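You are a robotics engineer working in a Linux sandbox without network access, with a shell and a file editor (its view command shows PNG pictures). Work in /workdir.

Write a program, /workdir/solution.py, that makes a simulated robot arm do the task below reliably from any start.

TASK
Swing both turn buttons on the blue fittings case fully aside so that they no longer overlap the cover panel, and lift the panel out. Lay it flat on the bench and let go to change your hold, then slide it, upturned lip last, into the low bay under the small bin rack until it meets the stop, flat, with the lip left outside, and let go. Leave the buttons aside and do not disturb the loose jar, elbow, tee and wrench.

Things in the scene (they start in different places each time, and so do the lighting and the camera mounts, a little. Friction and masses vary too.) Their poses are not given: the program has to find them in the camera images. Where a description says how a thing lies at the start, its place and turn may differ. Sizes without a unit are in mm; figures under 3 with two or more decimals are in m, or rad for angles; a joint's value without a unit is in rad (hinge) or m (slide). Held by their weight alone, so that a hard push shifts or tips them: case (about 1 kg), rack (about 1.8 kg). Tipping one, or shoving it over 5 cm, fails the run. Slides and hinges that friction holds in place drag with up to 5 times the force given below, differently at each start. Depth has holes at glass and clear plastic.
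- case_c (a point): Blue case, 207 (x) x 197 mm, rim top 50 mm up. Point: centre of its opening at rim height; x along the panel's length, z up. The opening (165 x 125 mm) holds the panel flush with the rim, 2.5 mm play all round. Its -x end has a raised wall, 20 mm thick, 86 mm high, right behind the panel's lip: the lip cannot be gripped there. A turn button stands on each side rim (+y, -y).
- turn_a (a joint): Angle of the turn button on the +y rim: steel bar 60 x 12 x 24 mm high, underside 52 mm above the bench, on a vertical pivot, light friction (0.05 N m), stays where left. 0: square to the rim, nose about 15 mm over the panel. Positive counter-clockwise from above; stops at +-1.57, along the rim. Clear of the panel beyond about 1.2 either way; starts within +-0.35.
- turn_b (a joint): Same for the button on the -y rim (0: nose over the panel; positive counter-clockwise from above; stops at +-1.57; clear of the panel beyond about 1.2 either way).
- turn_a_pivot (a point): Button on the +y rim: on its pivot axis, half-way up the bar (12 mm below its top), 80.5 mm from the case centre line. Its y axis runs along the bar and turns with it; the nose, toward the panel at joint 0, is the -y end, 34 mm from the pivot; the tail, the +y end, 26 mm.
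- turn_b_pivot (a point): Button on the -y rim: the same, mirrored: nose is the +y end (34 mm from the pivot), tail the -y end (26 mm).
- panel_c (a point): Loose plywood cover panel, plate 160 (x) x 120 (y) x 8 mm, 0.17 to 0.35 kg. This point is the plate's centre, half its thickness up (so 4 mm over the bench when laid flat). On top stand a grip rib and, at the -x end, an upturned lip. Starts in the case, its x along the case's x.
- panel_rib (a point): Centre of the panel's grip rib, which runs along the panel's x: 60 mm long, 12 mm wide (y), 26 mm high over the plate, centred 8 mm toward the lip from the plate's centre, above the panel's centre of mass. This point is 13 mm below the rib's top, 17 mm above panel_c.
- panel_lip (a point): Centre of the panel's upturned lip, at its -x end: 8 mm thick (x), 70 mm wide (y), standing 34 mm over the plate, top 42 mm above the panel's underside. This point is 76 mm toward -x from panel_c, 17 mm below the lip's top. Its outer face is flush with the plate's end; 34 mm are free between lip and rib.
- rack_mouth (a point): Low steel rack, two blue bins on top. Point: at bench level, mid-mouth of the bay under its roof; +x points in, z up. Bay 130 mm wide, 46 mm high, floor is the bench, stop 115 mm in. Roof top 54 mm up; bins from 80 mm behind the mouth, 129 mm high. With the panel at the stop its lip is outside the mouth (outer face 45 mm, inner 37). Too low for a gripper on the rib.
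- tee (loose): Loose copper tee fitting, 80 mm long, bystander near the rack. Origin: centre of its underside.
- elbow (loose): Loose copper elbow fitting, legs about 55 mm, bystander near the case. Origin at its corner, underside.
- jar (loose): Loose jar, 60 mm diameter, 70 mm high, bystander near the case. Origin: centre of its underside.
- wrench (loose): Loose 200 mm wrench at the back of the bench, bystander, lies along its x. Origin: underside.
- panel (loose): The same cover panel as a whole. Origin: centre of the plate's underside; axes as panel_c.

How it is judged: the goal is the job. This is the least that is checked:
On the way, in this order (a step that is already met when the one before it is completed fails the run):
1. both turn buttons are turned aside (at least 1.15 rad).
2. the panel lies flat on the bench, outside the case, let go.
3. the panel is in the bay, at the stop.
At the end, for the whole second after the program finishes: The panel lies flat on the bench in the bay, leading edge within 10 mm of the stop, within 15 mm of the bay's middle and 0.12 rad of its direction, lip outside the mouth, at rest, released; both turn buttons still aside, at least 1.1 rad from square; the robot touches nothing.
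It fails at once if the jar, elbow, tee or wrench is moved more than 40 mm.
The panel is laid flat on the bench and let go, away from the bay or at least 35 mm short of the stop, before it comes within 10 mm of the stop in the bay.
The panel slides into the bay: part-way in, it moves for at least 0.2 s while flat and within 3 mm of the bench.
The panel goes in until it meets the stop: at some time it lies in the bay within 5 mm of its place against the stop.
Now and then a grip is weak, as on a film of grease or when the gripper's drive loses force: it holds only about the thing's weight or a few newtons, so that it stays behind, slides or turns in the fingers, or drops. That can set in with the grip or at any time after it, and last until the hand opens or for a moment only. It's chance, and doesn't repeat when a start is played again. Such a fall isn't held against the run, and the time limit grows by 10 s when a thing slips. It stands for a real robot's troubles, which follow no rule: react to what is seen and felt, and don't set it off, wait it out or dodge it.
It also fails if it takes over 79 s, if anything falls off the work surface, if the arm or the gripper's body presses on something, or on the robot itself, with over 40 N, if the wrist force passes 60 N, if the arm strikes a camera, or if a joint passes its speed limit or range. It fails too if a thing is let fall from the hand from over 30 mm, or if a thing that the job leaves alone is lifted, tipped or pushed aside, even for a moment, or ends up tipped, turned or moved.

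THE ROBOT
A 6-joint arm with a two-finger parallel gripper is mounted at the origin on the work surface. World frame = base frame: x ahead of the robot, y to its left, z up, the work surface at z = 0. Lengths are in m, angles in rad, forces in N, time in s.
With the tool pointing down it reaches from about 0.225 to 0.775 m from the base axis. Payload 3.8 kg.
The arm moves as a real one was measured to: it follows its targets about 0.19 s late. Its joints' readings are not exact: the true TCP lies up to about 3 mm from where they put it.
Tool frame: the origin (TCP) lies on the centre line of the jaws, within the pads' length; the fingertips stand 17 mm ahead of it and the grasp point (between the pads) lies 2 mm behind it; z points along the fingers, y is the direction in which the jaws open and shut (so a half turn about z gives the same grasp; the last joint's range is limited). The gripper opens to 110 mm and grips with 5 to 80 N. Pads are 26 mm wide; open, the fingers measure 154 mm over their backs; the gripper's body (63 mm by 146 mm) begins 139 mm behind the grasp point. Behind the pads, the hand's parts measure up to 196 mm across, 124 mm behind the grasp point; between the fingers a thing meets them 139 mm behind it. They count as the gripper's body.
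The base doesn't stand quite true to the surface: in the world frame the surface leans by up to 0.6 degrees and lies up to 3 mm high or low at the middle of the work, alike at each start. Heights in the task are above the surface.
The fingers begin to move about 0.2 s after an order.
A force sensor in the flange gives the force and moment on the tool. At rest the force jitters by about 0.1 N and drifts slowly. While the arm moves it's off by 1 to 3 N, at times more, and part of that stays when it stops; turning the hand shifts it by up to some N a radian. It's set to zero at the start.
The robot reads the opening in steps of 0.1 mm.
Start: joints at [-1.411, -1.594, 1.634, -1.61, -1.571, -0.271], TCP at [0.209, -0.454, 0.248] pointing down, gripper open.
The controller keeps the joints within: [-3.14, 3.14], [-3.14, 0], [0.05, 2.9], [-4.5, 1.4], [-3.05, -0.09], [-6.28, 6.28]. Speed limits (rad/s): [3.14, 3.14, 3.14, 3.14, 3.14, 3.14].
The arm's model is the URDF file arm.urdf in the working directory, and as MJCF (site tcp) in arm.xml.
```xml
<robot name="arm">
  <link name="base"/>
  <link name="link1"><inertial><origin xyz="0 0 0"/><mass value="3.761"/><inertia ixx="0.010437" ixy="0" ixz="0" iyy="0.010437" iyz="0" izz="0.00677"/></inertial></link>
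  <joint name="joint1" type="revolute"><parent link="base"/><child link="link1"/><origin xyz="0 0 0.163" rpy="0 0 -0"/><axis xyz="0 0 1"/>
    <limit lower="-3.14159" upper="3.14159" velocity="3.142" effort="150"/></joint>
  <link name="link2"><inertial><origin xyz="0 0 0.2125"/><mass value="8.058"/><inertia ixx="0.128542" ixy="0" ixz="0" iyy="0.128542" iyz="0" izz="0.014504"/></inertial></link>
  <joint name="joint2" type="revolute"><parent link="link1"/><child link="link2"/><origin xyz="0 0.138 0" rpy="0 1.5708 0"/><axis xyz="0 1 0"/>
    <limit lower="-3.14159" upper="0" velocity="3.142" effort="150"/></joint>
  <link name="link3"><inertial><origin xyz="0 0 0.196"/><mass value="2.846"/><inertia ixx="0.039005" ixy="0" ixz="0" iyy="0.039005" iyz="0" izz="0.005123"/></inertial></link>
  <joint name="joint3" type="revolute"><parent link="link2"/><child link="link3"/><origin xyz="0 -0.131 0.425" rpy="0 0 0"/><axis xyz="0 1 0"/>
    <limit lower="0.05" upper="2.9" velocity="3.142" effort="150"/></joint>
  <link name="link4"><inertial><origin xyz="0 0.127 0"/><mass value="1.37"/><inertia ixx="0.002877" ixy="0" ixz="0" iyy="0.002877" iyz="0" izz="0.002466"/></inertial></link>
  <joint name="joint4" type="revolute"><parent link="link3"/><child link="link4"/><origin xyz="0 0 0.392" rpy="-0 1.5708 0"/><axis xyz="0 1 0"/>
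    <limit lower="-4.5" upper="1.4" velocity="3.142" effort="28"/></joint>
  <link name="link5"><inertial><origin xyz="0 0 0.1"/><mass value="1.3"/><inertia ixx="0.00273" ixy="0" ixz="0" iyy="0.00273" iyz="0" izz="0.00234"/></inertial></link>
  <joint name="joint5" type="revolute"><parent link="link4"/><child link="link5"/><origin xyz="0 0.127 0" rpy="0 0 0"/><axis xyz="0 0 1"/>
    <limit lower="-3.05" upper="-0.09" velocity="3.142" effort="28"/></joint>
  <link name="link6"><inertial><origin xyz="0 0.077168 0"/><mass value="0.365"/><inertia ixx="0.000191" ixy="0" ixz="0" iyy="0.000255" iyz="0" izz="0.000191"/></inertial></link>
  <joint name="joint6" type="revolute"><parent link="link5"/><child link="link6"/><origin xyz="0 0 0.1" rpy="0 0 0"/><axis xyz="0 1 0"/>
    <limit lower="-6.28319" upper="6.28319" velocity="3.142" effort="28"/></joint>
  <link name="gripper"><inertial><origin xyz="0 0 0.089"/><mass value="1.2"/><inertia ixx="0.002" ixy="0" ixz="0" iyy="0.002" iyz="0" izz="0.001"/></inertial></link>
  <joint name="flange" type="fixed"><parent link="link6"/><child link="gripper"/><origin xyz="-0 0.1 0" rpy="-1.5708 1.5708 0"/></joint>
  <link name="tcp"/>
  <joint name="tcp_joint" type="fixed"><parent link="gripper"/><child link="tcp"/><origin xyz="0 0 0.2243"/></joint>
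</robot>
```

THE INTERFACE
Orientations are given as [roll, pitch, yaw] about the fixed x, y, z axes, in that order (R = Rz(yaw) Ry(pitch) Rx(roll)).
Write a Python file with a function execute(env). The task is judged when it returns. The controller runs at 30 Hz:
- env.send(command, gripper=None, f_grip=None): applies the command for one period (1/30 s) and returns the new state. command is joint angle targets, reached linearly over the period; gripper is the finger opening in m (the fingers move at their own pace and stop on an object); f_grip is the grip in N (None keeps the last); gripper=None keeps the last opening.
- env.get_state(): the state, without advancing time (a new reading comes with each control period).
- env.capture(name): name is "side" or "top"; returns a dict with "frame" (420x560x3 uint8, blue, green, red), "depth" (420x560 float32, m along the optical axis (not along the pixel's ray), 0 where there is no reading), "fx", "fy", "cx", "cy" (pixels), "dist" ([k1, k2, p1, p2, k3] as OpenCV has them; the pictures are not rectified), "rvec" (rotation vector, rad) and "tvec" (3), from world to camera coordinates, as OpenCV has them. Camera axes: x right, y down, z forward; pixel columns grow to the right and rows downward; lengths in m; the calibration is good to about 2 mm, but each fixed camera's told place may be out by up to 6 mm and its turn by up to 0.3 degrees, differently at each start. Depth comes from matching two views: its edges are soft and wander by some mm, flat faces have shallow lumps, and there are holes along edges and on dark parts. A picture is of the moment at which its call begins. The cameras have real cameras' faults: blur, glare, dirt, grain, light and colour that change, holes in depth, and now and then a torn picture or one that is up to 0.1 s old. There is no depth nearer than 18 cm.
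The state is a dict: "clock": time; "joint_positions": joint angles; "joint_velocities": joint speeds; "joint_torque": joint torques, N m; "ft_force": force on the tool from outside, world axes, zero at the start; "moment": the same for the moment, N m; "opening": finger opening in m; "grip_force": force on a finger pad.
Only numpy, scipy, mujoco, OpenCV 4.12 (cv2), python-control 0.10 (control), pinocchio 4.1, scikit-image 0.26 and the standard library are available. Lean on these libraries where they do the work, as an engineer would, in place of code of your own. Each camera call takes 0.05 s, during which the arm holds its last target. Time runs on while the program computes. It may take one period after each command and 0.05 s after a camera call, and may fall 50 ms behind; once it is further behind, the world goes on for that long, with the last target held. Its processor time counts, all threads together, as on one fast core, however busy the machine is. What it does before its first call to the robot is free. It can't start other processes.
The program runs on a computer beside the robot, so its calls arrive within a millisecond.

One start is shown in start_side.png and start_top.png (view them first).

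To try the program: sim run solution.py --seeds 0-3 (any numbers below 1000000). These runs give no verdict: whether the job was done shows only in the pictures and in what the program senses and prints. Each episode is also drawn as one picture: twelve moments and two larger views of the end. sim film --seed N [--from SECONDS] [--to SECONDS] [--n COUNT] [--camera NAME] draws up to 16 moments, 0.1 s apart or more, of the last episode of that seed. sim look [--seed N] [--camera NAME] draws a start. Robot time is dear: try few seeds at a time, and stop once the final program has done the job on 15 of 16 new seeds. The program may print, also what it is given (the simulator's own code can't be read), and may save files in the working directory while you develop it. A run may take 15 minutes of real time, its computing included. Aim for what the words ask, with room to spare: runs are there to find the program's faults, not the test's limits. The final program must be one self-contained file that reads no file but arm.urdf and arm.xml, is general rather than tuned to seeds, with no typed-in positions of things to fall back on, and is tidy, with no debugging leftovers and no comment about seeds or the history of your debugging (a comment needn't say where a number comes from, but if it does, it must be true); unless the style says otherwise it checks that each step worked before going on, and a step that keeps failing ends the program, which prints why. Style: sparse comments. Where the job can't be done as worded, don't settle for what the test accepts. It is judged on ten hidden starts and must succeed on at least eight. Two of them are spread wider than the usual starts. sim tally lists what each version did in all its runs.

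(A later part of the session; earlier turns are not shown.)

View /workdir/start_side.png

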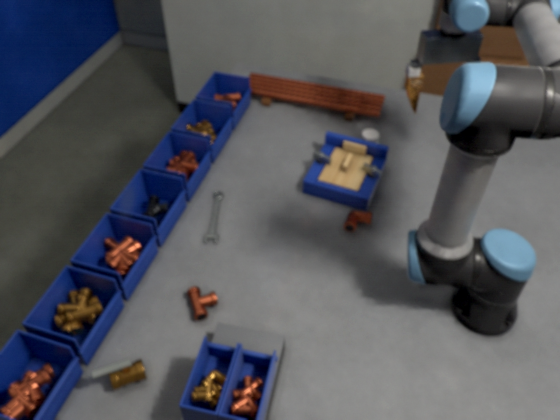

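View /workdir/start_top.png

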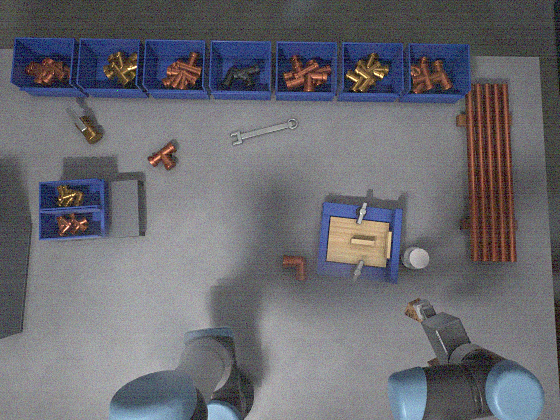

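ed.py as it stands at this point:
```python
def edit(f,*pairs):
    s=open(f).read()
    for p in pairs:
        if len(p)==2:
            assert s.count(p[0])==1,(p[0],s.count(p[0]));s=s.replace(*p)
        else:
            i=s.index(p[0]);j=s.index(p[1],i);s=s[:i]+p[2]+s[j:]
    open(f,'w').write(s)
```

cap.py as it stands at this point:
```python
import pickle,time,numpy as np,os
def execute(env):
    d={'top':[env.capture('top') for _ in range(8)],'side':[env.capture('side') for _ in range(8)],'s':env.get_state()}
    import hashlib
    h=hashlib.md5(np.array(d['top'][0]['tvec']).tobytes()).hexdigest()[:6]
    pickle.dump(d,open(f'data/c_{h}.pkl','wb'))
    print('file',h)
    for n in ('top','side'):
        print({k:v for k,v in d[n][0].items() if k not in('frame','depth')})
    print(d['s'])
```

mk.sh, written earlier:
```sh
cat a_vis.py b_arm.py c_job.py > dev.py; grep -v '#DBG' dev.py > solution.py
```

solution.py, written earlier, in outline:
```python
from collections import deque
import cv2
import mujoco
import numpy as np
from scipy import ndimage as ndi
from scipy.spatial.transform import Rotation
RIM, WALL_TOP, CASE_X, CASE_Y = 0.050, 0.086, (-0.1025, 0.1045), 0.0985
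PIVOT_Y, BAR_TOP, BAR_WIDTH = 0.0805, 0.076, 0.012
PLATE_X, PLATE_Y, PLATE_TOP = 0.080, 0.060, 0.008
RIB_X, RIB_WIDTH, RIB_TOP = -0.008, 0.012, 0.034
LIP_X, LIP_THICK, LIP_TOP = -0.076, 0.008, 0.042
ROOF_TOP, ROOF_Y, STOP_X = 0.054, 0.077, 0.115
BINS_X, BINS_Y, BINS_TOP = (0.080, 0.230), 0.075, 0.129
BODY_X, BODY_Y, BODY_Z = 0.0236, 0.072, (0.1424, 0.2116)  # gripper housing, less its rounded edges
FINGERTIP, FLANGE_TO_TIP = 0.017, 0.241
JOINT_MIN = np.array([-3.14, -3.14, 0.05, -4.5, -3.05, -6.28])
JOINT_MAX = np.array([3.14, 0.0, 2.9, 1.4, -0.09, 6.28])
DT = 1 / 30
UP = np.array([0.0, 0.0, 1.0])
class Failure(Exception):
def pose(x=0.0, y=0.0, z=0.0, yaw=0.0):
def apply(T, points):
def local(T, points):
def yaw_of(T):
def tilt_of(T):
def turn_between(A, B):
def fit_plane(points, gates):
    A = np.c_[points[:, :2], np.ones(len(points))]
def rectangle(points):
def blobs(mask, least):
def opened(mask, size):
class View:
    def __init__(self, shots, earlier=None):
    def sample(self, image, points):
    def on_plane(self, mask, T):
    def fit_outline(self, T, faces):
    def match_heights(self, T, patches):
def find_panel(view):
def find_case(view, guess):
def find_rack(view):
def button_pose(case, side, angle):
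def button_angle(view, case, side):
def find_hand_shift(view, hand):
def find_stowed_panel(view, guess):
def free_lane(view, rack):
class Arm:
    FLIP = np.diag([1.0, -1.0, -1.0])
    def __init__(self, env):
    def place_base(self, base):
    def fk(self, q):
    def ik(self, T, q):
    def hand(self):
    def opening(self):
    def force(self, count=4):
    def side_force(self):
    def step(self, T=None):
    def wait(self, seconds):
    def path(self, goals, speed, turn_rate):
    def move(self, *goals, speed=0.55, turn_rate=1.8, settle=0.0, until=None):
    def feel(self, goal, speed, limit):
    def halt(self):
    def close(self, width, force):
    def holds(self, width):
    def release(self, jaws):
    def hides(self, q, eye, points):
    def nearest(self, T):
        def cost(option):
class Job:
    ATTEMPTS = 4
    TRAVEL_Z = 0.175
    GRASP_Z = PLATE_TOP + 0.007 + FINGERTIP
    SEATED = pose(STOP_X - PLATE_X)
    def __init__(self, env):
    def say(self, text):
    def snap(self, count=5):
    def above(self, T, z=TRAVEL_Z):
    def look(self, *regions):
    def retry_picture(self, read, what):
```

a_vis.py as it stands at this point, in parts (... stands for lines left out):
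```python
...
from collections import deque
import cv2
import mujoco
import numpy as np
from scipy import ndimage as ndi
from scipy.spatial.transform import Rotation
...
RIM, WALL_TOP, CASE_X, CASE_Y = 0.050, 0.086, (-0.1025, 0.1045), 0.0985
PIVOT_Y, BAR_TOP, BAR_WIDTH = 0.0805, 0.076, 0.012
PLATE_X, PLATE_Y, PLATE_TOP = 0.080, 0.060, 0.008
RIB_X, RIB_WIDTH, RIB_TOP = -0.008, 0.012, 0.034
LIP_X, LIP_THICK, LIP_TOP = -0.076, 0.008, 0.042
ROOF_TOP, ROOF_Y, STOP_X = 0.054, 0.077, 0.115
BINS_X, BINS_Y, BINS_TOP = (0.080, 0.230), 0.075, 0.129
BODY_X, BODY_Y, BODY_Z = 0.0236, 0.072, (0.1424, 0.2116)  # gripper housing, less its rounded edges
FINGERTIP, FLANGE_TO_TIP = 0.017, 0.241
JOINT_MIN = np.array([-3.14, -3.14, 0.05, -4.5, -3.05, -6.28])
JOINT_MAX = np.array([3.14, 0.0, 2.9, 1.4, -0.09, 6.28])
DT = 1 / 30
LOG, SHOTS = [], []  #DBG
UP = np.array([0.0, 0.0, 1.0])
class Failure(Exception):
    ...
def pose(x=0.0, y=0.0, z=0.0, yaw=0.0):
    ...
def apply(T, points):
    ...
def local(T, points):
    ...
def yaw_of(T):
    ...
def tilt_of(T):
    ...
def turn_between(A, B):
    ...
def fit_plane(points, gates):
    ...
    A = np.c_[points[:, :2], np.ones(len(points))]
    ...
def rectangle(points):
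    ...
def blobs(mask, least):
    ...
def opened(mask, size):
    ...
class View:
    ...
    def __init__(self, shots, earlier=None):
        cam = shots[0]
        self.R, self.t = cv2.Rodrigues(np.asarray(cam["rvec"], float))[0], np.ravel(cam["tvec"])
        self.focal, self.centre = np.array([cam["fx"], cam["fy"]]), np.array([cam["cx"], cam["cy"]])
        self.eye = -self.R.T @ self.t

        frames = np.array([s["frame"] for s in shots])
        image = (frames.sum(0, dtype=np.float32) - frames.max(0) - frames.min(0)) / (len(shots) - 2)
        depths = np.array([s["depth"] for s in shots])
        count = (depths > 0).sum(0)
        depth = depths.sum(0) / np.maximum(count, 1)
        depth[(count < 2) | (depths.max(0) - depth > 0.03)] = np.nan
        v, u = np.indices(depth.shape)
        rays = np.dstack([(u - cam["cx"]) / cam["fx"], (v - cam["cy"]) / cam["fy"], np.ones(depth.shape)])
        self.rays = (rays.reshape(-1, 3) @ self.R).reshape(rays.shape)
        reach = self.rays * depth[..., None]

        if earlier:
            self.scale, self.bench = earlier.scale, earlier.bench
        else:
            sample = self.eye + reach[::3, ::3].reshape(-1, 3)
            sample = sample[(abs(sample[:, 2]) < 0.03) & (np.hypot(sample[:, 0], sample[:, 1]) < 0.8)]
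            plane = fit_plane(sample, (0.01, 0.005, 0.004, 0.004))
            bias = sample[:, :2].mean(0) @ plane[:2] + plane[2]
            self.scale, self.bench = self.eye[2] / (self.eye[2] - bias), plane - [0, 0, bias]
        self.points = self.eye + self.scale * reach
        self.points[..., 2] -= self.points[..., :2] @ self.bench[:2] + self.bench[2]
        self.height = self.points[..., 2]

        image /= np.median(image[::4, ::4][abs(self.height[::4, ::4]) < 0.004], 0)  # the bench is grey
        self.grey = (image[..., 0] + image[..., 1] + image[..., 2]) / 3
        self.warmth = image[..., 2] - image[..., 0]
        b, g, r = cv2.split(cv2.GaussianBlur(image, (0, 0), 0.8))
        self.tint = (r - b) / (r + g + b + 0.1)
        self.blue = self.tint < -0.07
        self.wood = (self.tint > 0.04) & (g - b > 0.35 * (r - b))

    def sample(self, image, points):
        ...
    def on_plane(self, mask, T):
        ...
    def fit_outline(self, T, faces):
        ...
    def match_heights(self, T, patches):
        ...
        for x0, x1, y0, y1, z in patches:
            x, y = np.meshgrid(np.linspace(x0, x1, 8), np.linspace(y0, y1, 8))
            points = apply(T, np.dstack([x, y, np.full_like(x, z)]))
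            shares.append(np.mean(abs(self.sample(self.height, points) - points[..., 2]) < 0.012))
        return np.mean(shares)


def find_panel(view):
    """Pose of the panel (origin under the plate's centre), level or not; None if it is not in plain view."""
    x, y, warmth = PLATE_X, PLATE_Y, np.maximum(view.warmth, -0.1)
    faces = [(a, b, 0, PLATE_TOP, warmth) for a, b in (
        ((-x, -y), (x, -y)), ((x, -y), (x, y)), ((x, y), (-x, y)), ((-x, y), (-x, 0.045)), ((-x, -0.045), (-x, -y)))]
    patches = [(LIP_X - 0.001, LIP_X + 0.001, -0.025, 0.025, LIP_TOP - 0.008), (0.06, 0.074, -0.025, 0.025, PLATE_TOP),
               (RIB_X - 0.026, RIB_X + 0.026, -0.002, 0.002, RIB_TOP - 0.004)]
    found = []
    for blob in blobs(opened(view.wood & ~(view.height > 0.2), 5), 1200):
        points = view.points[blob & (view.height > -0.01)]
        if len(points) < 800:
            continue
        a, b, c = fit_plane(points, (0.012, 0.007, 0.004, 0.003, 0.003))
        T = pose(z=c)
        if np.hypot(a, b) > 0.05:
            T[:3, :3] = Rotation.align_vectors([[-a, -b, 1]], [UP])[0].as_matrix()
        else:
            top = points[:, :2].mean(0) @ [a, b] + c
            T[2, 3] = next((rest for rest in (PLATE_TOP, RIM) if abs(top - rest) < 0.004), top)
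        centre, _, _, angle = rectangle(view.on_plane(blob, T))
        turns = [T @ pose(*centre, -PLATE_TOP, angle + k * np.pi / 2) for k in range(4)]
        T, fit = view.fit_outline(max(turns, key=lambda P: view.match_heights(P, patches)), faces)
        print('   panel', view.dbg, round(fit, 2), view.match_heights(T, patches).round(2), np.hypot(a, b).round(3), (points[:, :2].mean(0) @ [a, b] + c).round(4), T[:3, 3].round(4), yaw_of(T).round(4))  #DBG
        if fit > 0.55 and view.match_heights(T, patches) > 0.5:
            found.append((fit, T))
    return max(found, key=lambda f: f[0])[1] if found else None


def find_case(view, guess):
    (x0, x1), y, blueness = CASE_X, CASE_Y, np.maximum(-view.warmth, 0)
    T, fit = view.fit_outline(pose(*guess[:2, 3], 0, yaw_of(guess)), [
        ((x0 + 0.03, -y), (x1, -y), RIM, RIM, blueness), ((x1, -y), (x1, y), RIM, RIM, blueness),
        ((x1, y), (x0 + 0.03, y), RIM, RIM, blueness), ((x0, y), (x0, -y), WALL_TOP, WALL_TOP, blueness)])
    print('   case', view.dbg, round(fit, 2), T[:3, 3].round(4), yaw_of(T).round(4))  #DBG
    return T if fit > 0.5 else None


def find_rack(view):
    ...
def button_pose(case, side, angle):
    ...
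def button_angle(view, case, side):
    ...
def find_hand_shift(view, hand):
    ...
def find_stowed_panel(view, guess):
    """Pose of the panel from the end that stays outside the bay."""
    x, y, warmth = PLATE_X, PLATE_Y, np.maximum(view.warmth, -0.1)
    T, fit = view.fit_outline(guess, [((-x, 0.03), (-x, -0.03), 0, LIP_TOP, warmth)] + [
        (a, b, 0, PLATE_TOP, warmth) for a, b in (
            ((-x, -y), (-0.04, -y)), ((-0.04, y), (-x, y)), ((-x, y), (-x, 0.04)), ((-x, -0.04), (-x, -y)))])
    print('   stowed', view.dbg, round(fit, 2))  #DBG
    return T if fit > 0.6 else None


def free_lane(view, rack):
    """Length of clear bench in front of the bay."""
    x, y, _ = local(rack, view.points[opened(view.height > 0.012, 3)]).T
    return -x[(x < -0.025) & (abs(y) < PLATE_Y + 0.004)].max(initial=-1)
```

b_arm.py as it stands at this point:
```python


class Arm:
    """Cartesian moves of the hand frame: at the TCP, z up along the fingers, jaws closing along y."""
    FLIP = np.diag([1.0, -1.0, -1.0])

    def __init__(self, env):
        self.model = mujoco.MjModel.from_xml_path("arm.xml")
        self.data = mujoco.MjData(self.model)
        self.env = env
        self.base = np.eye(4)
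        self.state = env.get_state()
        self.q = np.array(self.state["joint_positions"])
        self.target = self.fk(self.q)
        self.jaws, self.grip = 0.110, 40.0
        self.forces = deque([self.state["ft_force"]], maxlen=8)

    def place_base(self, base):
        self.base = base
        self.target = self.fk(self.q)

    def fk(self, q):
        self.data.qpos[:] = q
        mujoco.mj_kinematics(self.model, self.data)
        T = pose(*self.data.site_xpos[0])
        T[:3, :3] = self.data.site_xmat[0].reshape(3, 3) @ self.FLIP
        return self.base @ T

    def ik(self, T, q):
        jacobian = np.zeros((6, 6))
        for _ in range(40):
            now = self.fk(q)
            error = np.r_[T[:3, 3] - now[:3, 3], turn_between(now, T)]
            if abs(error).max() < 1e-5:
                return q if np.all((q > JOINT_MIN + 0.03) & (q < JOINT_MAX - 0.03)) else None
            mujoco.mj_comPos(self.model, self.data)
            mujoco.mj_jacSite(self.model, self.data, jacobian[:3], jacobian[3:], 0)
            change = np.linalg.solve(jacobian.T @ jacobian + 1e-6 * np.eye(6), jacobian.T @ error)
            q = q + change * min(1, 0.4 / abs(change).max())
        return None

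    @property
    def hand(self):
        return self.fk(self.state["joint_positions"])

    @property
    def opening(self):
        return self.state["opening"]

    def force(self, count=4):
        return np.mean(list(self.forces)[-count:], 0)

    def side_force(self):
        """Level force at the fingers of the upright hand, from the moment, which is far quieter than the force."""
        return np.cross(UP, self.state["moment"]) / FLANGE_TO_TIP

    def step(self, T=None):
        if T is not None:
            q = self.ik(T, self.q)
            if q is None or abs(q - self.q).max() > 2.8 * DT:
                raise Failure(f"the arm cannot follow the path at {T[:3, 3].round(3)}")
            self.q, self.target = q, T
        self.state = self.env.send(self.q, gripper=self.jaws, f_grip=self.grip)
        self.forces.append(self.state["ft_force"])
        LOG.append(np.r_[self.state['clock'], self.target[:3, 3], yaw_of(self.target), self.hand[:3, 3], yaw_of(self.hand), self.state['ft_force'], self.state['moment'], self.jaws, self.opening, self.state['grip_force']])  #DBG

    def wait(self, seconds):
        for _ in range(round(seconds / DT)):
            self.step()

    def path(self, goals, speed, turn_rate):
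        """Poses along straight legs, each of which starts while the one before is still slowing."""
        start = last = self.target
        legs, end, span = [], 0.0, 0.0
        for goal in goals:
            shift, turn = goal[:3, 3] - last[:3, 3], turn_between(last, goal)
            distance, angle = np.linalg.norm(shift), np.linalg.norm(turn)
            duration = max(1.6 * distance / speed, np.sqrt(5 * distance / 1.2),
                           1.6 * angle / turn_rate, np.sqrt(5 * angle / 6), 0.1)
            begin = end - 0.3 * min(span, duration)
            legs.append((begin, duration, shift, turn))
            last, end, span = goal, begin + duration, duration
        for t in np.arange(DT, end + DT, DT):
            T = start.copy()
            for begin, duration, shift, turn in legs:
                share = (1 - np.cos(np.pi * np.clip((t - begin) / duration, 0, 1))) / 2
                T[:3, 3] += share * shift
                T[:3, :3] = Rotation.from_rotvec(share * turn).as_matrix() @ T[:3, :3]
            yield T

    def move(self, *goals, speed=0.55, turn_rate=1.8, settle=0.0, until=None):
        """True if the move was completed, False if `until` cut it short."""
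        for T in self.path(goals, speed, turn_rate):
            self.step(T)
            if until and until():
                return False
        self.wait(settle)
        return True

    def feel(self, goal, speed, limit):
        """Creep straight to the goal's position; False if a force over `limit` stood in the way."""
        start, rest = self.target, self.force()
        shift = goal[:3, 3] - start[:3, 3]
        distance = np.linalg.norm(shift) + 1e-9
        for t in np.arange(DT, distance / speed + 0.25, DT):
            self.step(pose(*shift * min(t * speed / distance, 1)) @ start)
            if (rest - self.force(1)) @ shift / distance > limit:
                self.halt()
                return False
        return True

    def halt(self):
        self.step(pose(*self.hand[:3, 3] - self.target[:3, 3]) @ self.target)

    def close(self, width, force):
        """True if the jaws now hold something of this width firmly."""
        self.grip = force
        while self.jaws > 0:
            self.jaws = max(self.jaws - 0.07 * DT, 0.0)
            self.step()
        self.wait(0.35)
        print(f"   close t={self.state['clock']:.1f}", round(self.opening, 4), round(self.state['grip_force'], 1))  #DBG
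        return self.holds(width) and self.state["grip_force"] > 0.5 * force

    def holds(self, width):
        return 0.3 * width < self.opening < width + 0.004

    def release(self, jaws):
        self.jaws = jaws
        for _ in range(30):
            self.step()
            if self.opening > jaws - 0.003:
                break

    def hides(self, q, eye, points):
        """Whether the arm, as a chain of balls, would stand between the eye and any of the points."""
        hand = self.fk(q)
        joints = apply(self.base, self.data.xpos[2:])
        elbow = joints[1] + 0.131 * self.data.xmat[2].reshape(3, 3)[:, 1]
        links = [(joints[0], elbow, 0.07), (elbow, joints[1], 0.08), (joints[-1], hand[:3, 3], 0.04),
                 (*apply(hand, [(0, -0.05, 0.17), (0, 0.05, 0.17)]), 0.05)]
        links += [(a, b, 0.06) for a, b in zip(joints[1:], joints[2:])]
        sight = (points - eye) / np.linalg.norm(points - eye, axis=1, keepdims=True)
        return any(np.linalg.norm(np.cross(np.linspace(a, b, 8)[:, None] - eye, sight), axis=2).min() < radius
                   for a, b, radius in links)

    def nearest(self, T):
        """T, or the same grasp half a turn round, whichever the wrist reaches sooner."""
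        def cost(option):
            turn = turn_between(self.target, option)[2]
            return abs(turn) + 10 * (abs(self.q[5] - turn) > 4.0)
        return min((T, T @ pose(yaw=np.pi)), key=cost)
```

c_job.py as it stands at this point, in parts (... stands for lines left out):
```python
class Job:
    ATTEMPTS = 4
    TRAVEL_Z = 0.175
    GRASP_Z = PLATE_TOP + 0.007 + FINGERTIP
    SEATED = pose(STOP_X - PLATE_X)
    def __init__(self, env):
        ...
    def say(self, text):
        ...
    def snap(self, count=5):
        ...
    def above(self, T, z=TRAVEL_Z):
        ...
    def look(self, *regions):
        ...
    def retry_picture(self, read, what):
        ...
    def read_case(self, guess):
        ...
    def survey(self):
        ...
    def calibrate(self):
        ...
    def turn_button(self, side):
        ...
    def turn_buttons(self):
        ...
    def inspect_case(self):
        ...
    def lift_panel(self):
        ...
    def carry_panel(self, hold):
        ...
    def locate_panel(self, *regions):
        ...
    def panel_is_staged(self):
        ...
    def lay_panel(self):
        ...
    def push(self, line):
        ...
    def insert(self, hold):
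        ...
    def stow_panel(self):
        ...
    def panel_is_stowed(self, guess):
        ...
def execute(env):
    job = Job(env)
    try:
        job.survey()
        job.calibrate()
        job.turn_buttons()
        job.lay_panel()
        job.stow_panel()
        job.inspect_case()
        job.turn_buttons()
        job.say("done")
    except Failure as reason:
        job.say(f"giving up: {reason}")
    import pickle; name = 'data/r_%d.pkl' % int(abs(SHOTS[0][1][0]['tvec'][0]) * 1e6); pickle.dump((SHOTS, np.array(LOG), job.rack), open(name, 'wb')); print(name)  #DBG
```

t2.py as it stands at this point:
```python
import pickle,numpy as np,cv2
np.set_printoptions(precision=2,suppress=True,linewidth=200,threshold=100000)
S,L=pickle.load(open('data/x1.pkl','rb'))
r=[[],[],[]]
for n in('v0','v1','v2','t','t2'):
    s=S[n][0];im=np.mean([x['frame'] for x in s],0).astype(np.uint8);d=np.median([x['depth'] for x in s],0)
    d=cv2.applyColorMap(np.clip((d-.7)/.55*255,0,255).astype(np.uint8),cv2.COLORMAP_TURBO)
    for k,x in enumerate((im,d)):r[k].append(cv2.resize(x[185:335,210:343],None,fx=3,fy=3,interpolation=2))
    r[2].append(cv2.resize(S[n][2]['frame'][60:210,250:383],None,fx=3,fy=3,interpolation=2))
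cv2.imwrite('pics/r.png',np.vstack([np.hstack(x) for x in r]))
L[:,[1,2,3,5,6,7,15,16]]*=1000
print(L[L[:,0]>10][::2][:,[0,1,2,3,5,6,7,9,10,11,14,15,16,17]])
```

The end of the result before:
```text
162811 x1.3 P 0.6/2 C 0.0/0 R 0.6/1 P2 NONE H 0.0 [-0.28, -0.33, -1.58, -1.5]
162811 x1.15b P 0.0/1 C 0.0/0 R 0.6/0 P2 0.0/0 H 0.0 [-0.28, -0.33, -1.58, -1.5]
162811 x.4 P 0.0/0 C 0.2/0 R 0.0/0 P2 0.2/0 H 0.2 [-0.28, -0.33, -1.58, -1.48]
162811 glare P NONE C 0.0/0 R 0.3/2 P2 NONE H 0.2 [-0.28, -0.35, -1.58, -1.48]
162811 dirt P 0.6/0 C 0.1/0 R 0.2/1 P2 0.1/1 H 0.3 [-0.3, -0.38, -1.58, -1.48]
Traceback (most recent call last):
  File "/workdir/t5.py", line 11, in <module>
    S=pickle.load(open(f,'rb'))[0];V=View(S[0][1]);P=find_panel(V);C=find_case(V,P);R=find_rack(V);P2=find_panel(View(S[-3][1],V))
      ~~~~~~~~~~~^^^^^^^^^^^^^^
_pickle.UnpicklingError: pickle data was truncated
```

```bash
cd /workdir; python3 - <<'E'
from ed import edit
edit('a_vis.py',
("def find_panel(view)","        a, b, c = fit_plane(points",'''def panel_cues(view):
    """(mask, edge image) pairs for plywood: by its colour, then by its brightness in case glare bleaches it."""
    warmth = np.maximum(view.warmth, -0.1)
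    yield view.wood, warmth
    pale = ~view.blue & (view.height > 0.004)
    yield view.wood | pale & view.burnt, warmth + view.grey
    yield pale & (view.wood | (view.grey > 1)), warmth + view.grey


def find_panel(view):
    """Pose of the panel (origin under the plate's centre), level or not; None if it is not in plain view."""
    best, best_score = None, 0.45
    for mask, edges in panel_cues(view):
        for score, T in panel_candidates(view, mask, edges):
            if score > best_score:
                best, best_score = T, score
        if best_score > 0.8:
            break
    return best


def panel_candidates(view, mask, edges):
    x, y = PLATE_X, PLATE_Y
    faces = [(a, b, 0, PLATE_TOP, edges) for a, b in (
        ((-x, -y), (x, -y)), ((x, -y), (x, y)), ((x, y), (-x, y)), ((-x, y), (-x, 0.045)), ((-x, -0.045), (-x, -y)))]
    patches = [(LIP_X - 0.001, LIP_X + 0.001, -0.025, 0.025, LIP_TOP - 0.008), (0.06, 0.074, -0.025, 0.025, PLATE_TOP),
               (RIB_X - 0.026, RIB_X + 0.026, -0.002, 0.002, RIB_TOP - 0.004)]
    for blob in blobs(opened(mask & ~(view.height > 0.2), 5), 1200):
        points = view.points[blob & (view.height > -0.01)]
        if not 800 < len(points) < 6000:
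            continue
'''),
("        if fit > 0.55 and view.match","\n\ndef find_case","        yield fit * view.match_heights(T, patches), T\n"),
("        depths = np.array([s","        self.burnt = image[..., 1] > 245\n        depths = np.array([s"),
("    x, y, warmth = PLATE_X, PLATE_Y, np.max","\n\ndef free_lane",'''    x, y = PLATE_X, PLATE_Y
    sides = ((-x, -y), (-0.04, -y)), ((-0.04, y), (-x, y)), ((-x, y), (-x, 0.04)), ((-x, -0.04), (-x, -y))
    for _, edges in panel_cues(view):
        lip = ((-x, 0.03), (-x, -0.03), 0, LIP_TOP, edges)
        T, fit = view.fit_outline(guess, [lip] + [(a, b, 0, PLATE_TOP, edges) for a, b in sides])
        print('   stowed', view.dbg, round(fit, 2))  #DBG
        if fit > 0.6:
            return T
    return None
'''))
edit('b_arm.py',("> 0.5 * force","> 0.3 * force"))
edit('c_job.py',("pickle.dump((SHOTS,","pickle.dump(([(t, [dict(x, depth=x['depth'].astype(np.float16)) for x in s[:5]], h) for t, s, h in SHOTS[:9]],"))
E
sh mk.sh; rm data/r_141190.pkl; sed -i '/141190/d' r1.log; python3 t5.py
```

```text
162811 x1.3 P 0.6/2 C 0.0/0 R 0.6/1 P2 0.1/1 H 0.0 [-0.28, -0.33, -1.58, -1.5]
162811 x1.15b P 0.0/1 C 0.0/0 R 0.6/0 P2 0.0/0 H 0.0 [-0.28, -0.33, -1.58, -1.5]
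162811 x.4 P 0.0/0 C 0.2/0 R 0.0/0 P2 0.2/0 H 0.2 [-0.28, -0.33, -1.58, -1.48]
162811 glare P 0.4/1 C 0.0/0 R 0.3/2 P2 0.2/2 H 0.2 [-0.28, -0.35, -1.58, -1.48]
162811 dirt P 0.6/0 C 0.1/0 R 0.2/1 P2 0.1/1 H 0.3 [-0.3, -0.38, -1.58, -1.48]
141590 x1.3 P 0.2/1 C 0.0/0 R 0.0/0 P2 0.1/1 H 0.1 [-0.1, -0.28, -1.55, -1.5]
141590 x1.15b P 0.0/0 C 0.0/0 R 0.0/0 P2 0.0/0 H 0.1 [-0.1, -0.28, -1.55, -1.5]
141590 x.4 P 0.1/0 C 0.1/1 R 0.1/0 P2 0.1/0 H 0.4 [-0.1, -0.28, -1.58, -1.5]
141590 glare P 0.4/1 C 0.1/1 R 0.0/1 P2 0.3/3 H 0.0 [-0.13, -0.3, -1.58, -1.5]
141590 dirt P 0.5/0 C 0.2/2 R 0.5/2 P2 0.2/0 H 0.0 [-0.13, -0.3, -1.6, -1.5]
143101 x1.3 P 0.4/0 C 0.3/2 R 1.1/3 P2 0.5/0 H 0.2 [0.32, -0.33, 1.55, -1.45]
143101 x1.15b P 0.1/0 C 0.3/2 R 0.9/1 P2 0.1/0 H 0.1 [0.32, -0.3, 1.55, -1.45]
143101 x.4 P 0.0/0 C 0.1/0 R 0.1/0 P2 0.0/3 H 0.2 [0.32, -0.33, 1.55, -1.45]
143101 glare P 0.6/1 C 0.2/0 R 1.1/6 P2 0.3/2 H 0.3 [0.45, -0.33, 1.52, -1.43]
143101 dirt P 0.3/2 C 0.3/0 R 0.2/1 P2 0.4/0 H 0.1 [0.5, -0.33, 1.55, -1.4]
164218 x1.3 P 0.0/0 C 0.0/0 R 0.0/0 P2 0.0/1 H 0.1 [-0.23, -0.1, -1.58, -1.45]
164218 x1.15b P 0.0/0 C 0.0/0 R 0.0/0 P2 0.0/0 H 0.1 [-0.23, -0.1, -1.58, -1.45]
164218 x.4 P 0.1/1 C 0.0/0 R 0.1/0 P2 0.1/1 H 0.1 [-0.23, -0.1, -1.58, -1.45]
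164218 glare P 0.0/0 C 0.1/0 R 0.0/0 P2 0.4/2 H 0.0 [-0.23, -0.1, -1.58, -1.45]
164218 dirt P 0.2/1 C 0.1/0 R 0.1/0 P2 0.1/1 H 0.2 [-0.23, -0.1, -1.58, -1.4]
146698 x1.3 P 0.6/1 C 0.2/1 R 0.0/0 P2 0.4/1 H 0.1 [0.1, 0.1, 1.52, 1.6]
146698 x1.15b P 0.2/1 C 0.2/1 R 0.0/0 P2 0.1/1 H 0.1 [0.1, 0.1, 1.52, 1.6]
146698 x.4 P 0.1/0 C 0.0/1 R 0.1/0 P2 0.1/2 H 0.4 [0.1, 0.1, 1.55, 1.6]
146698 glare P 0.7/3 C 0.3/0 R 0.1/1 P2 0.2/1 H 1.1 [0.1, 0.12, 1.52, 1.6]
146698 dirt P 0.1/2 C 0.1/0 R 0.3/1 P2 0.3/1 H 0.1 [0.1, 0.12, 1.5, 1.6]
```

```bash
cd /workdir; cat > sv.py <<'E'

def execute(env):
    job = Job(env)
    try: job.survey()
    except Failure as e: print('FAIL', e)
    x, y, _ = local(job.rack, job.view.points[opened(job.view.height > 0.012, 3)]).T
    print('RES case', job.case[:2, 3].round(2), yaw_of(job.case).round(2), 'rack', job.rack[:2, 3].round(2), yaw_of(job.rack).round(2), 'room', round(free_lane(job.view, job.rack) - .16, 3), 'side', (abs(y[(x < -.025) & (x > -.185)]).min() - .06).round(3), np.round(list(job.angles.values()), 2))
E
cat solution.py sv.py > surv.py; sim run surv.py --seeds 100-147 > sv.log; grep -E 'seed .*:.*\(|RES|FAIL|Error' sv.log | grep -v drawn| sed 's/: ran.*//' | paste - -
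```

```text
seed 100	    RES case [ 0.44 -0.25] 1.26 rack [0.53 0.29] 1.46 room 0.203 side 0.046 [-0.05 -0.3 ]
seed 101	    RES case [ 0.52 -0.27] 1.6 rack [0.55 0.11] 1.66 room 0.109 side 0.057 [0.37 0.2 ]
seed 102	    RES case [ 0.45 -0.35] 1.08 rack [0.46 0.13] 1.49 room 0.105 side 0.056 [ 0.02 -0.03]
seed 103	    FAIL no room to lay the panel in front of the bay
    RES case [ 0.55 -0.15] 1.37 rack [0.52 0.17] 1.39 room -0.06 side -0.06 [-0.18 -0.15]	seed 104
    RES case [ 0.48 -0.26] 1.1 rack [0.49 0.28] 1.59 room 0.17 side 0.04 [0.17 0.17]	seed 105
    RES case [ 0.53 -0.23] 0.97 rack [0.51 0.14] 1.47 room 0.013 side -0.035 [-0.    0.12]	seed 106
    RES case [ 0.55 -0.24] 1.29 rack [0.41 0.22] 1.54 room 0.251 side 0.045 [0.27 0.05]	seed 107
    RES case [ 0.43 -0.37] 1.07 rack [0.51 0.29] 1.55 room 0.277 side 0.052 [ 0.05 -0.3 ]	seed 108
    RES case [ 0.41 -0.3 ] 0.99 rack [0.48 0.21] 1.59 room 0.133 side 0.054 [ 0.12 -0.  ]	seed 109
    RES case [ 0.5 -0.3] 1.37 rack [0.44 0.29] 1.58 room 0.21 side 0.059 [0.17 0.15]	seed 110
    RES case [ 0.5  -0.24] 1.86 rack [0.41 0.28] 1.45 room 0.193 side 0.042 [0.17 0.27]	seed 111
    RES case [ 0.42 -0.39] 1.18 rack [0.39 0.17] 1.67 room 0.188 side 0.058 [-0.18 -0.05]	seed 112
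    RES case [ 0.42 -0.35] 1.47 rack [0.58 0.27] 1.81 room 0.631 side 0.057 [0.15 0.17]	seed 113
    FAIL no room to lay the panel in front of the bay	    RES case [ 0.48 -0.2 ] 1.9 rack [0.56 0.07] 1.64 room -0.02 side -0.046 [ 0.15 -0.18]
seed 114	    RES case [ 0.52 -0.24] 1.71 rack [0.41 0.22] 1.55 room 0.116 side 0.057 [0.1  0.02]
seed 115	    RES case [ 0.43 -0.31] 1.46 rack [0.46 0.27] 1.41 room 0.226 side 0.063 [-0.28  0.3 ]
seed 116	    RES case [ 0.49 -0.12] 2.22 rack [0.54 0.23] 1.41 room 0.04 side 0.034 [ 0.05 -0.13]
seed 117	    RES case [ 0.44 -0.35] 1.65 rack [0.56 0.35] 1.48 room 0.42 side 0.041 [-0.25  0.17]
seed 118	    RES case [ 0.49 -0.16] 1.55 rack [0.5  0.16] 1.72 room 0.044 side 0.035 [-0.2   0.07]
seed 119	    FAIL no room to lay the panel in front of the bay
    RES case [ 0.55 -0.13] 1.89 rack [0.49 0.16] 1.47 room -0.047 side -0.042 [ 0.07 -0.2 ]	seed 120
    RES case [ 0.56 -0.2 ] 1.44 rack [0.57 0.26] 1.61 room 0.083 side 0.036 [0.25 0.07]	seed 121
    RES case [ 0.53 -0.2 ] 1.73 rack [0.56 0.3 ] 1.65 room 0.22 side 0.053 [-0.33 -0.13]	seed 122
    RES case [ 0.51 -0.32] 1.17 rack [0.58 0.23] 1.64 room 0.287 side 0.06 [-0.28  0.12]	seed 123
    FAIL no room to lay the panel in front of the bay	    RES case [ 0.61 -0.19] 1.4 rack [0.55 0.16] 1.45 room -0.022 side -0.056 [ 0.37 -0.  ]
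seed 124	    FAIL no room to lay the panel in front of the bay
    RES case [ 0.54 -0.14] 2.14 rack [0.45 0.14] 1.4 room -0.003 side -0.034 [0.1 0.3]	seed 125
    RES case [ 0.47 -0.26] 1.82 rack [0.42 0.28] 1.54 room 0.202 side 0.062 [ 0.37 -0.28]	seed 126
    RES case [ 0.46 -0.25] 1.53 rack [0.49 0.14] 1.79 room 0.114 side 0.043 [ 0.12 -0.08]	seed 127
    RES case [ 0.56 -0.3 ] 1.22 rack [0.51 0.28] 1.42 room 0.2 side 0.054 [ 0.32 -0.1 ]	seed 128
    RES case [ 0.54 -0.33] 1.11 rack [0.54 0.14] 1.5 room 0.092 side 0.041 [-0.03 -0.13]	seed 129
    RES case [ 0.4  -0.28] 1.97 rack [0.45 0.13] 1.8 room 0.111 side 0.043 [-0.03 -0.25]	seed 130
    RES case [ 0.42 -0.28] 1.85 rack [0.46 0.18] 1.48 room 0.163 side 0.06 [ 0.12 -0.1 ]	seed 131
    RES case [ 0.47 -0.2 ] 1.71 rack [0.52 0.27] 1.67 room 0.188 side 0.061 [0.22 0.17]	seed 132
    RES case [ 0.49 -0.34] 1.59 rack [0.54 0.22] 1.8 room 0.29 side 0.033 [-0.2  -0.23]	seed 133
    RES case [ 0.51 -0.19] 1.51 rack [0.49 0.18] 1.66 room 0.015 side -0.001 [ 0.35 -0.25]	seed 134
    FAIL no room to lay the panel in front of the bay	    RES case [ 0.52 -0.22] 1.24 rack [0.42 0.14] 1.64 room -0.01 side -0.027 [ 0.22 -0.15]
seed 135	    RES case [ 0.48 -0.27] 1.5 rack [0.54 0.16] 1.4 room 0.17 side 0.035 [-0.13 -0.08]
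seed 136	    RES case [ 0.51 -0.31] 1.52 rack [0.55 0.35] 1.4 room 0.304 side 0.049 [-0. -0.]
seed 137	    RES case [ 0.48 -0.26] 1.88 rack [0.58 0.22] 1.72 room 0.284 side 0.048 [ 0.3  -0.33]
seed 138	    RES case [ 0.6  -0.24] 1.6 rack [0.49 0.14] 1.77 room 0.016 side -0.052 [0.22 0.17]
seed 139	    FAIL no room to lay the panel in front of the bay
    RES case [ 0.6  -0.18] 1.26 rack [0.55 0.17] 1.38 room -0.047 side -0.06 [ 0.32 -0.15]	seed 140
    RES case [ 0.55 -0.28] 1.72 rack [0.55 0.17] 1.68 room 0.175 side 0.053 [ 0.1  -0.13]	seed 141
    RES case [ 0.54 -0.15] 1.22 rack [0.43 0.28] 1.52 room 0.15 side 0.033 [-0.05  0.07]	seed 142
    RES case [ 0.49 -0.32] 1.53 rack [0.61 0.15] 1.72 room 0.216 side 0.046 [ 0.3  -0.03]	seed 143
    RES case [ 0.48 -0.14] 1.98 rack [0.59 0.18] 1.71 room 0.036 side 0.004 [0.1  0.25]	seed 144
    RES case [ 0.52 -0.24] 1.86 rack [0.56 0.12] 1.38 room 0.067 side 0.052 [0.3 0.3]	seed 145
    RES case [ 0.6  -0.19] 1.94 rack [0.39 0.21] 1.53 room 0.705 side 0.047 [-0.03  0.32]	seed 146
    RES case [ 0.52 -0.38] 1.38 rack [0.57 0.1 ] 1.48 room 0.106 side 0.039 [-0.15  0.1 ]	seed 147
    RES case [ 0.45 -0.31] 1.1 rack [0.55 0.14] 1.82 room 0.229 side 0.049 [0.22 0.15]
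```

```bash
cd /workdir; cat > cap.py <<'E'
import pickle
def execute(env):
    pickle.dump({'top':[env.capture('top') for _ in range(8)]},open('data/tmp.pkl','wb'))
E
for s in 103 113 119 123 124 134 139 105 133 138 143 118; do sim run cap.py --seeds $s >/dev/null; mv data/tmp.pkl data/s$s.pkl; done
cat > t6.py <<'E'
from solution import *
import pickle
o=[]
for s in (103,113,119,123,124,134,139,105,133,138,143,118):
    d=pickle.load(open(f'data/s{s}.pkl','rb'))['top'];V=View(d);R=find_rack(V);I=np.mean([x['frame'] for x in d],0)
    x,y=np.meshgrid(np.arange(120,-380,-1)/1000,np.arange(-220,220)/1000);p=apply(R,np.dstack([x,y,x*0+.025]))
    im=np.dstack([np.nan_to_num(V.sample(I[...,k],p)) for k in range(3)]).astype(np.uint8).copy()
    cv2.rectangle(im,(120,160),(280,280),(0,0,255));cv2.putText(im,str(s),(5,430),0,1,(0,255,0),2);o.append(im)
cv2.imwrite('pics/r.png',np.vstack([np.hstack(o[i:i+4]) for i in(0,4,8)]))
E
python3 t6.py
```

View /workdir/pics/r.png

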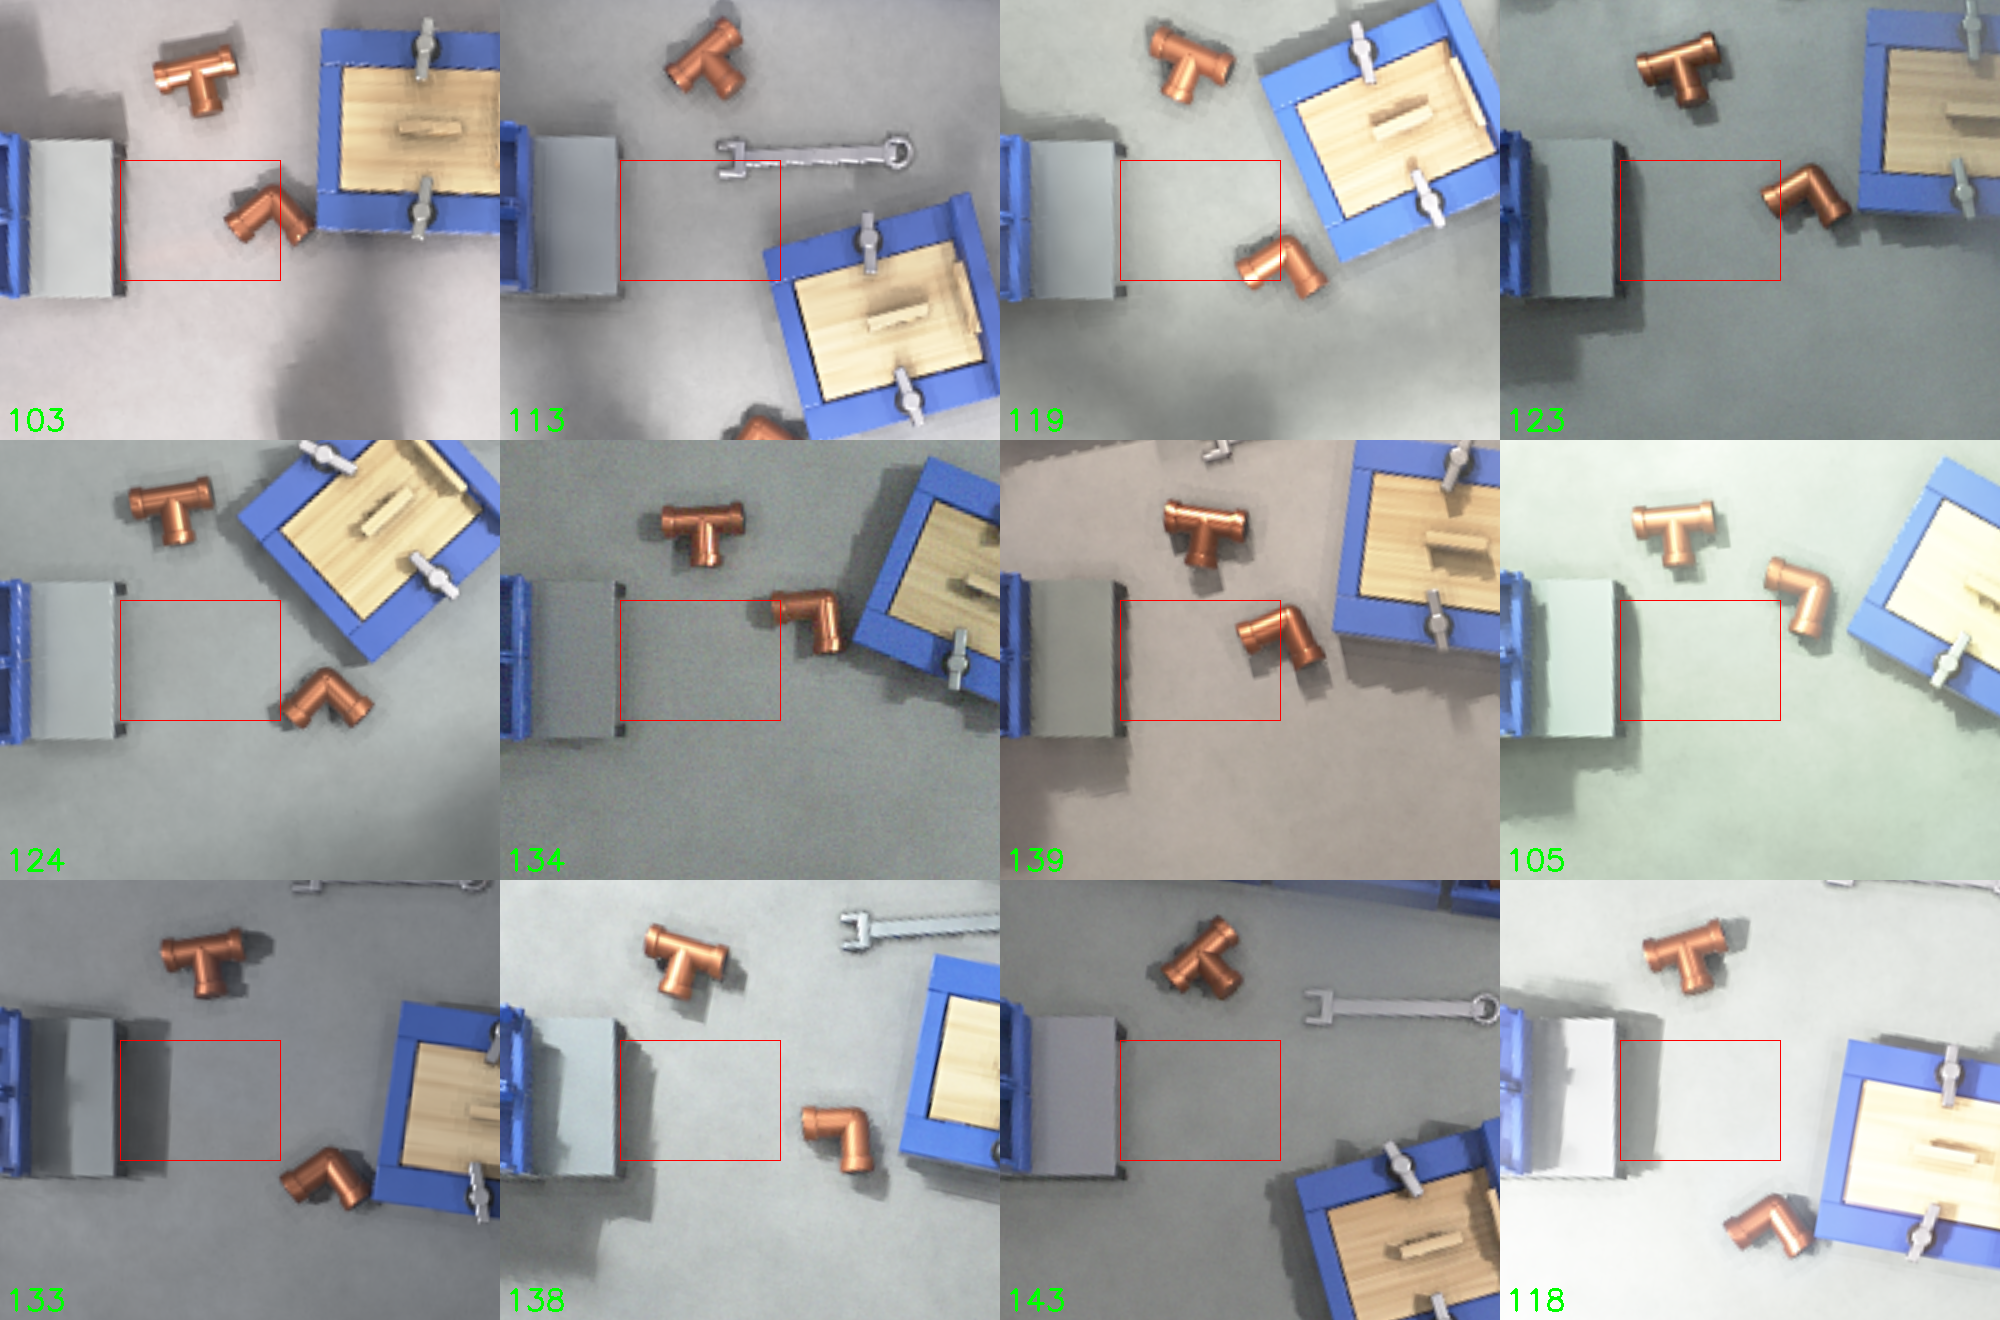

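```bash
cd /workdir; cat > t7.py <<'E'
from solution import *
import pickle
o=[]
for s in (113,143,138,118):
    d=pickle.load(open(f'data/s{s}.pkl','rb'))['top'];V=View(d)
    h=np.nan_to_num(V.height).astype(np.float32);g=np.log(V.grey+.05)
    hp=abs(cv2.GaussianBlur(g,(0,0),.6)-cv2.medianBlur(g,5))
    cop=(V.tint>.1)&~V.wood&(h<.045)
    print([ (np.percentile(h[b],[50,90,99])*1000).round(1) for b in blobs(cop,200) if b.sum()<450 and np.nanmean(V.points[b][:,0])<.75])
    c=lambda a:cv2.resize(a[95:255,150:360],None,fx=2.3,fy=2.3,interpolation=0)
    cm=lambda a:cv2.applyColorMap(np.clip(a*255,0,255).astype(np.uint8),cv2.COLORMAP_TURBO)
    o.append(np.vstack([c(d[0]['frame']),c(cm((h+.003)/.012)),c(cm(hp/.1))]))
cv2.imwrite('pics/r.png',np.hstack(o))
E
python3 t7.py
```

View /workdir/pics/r.png

```text
[array([26.2, 30.3, 32.3]), array([26.1, 30.8, 33.7])]
[array([25.8, 31.9, 34.6]), array([25.7, 30.2, 32.2])]
[array([25. , 29.9, 33.5])]
[array([25.8, 29.7, 31.5])]
```

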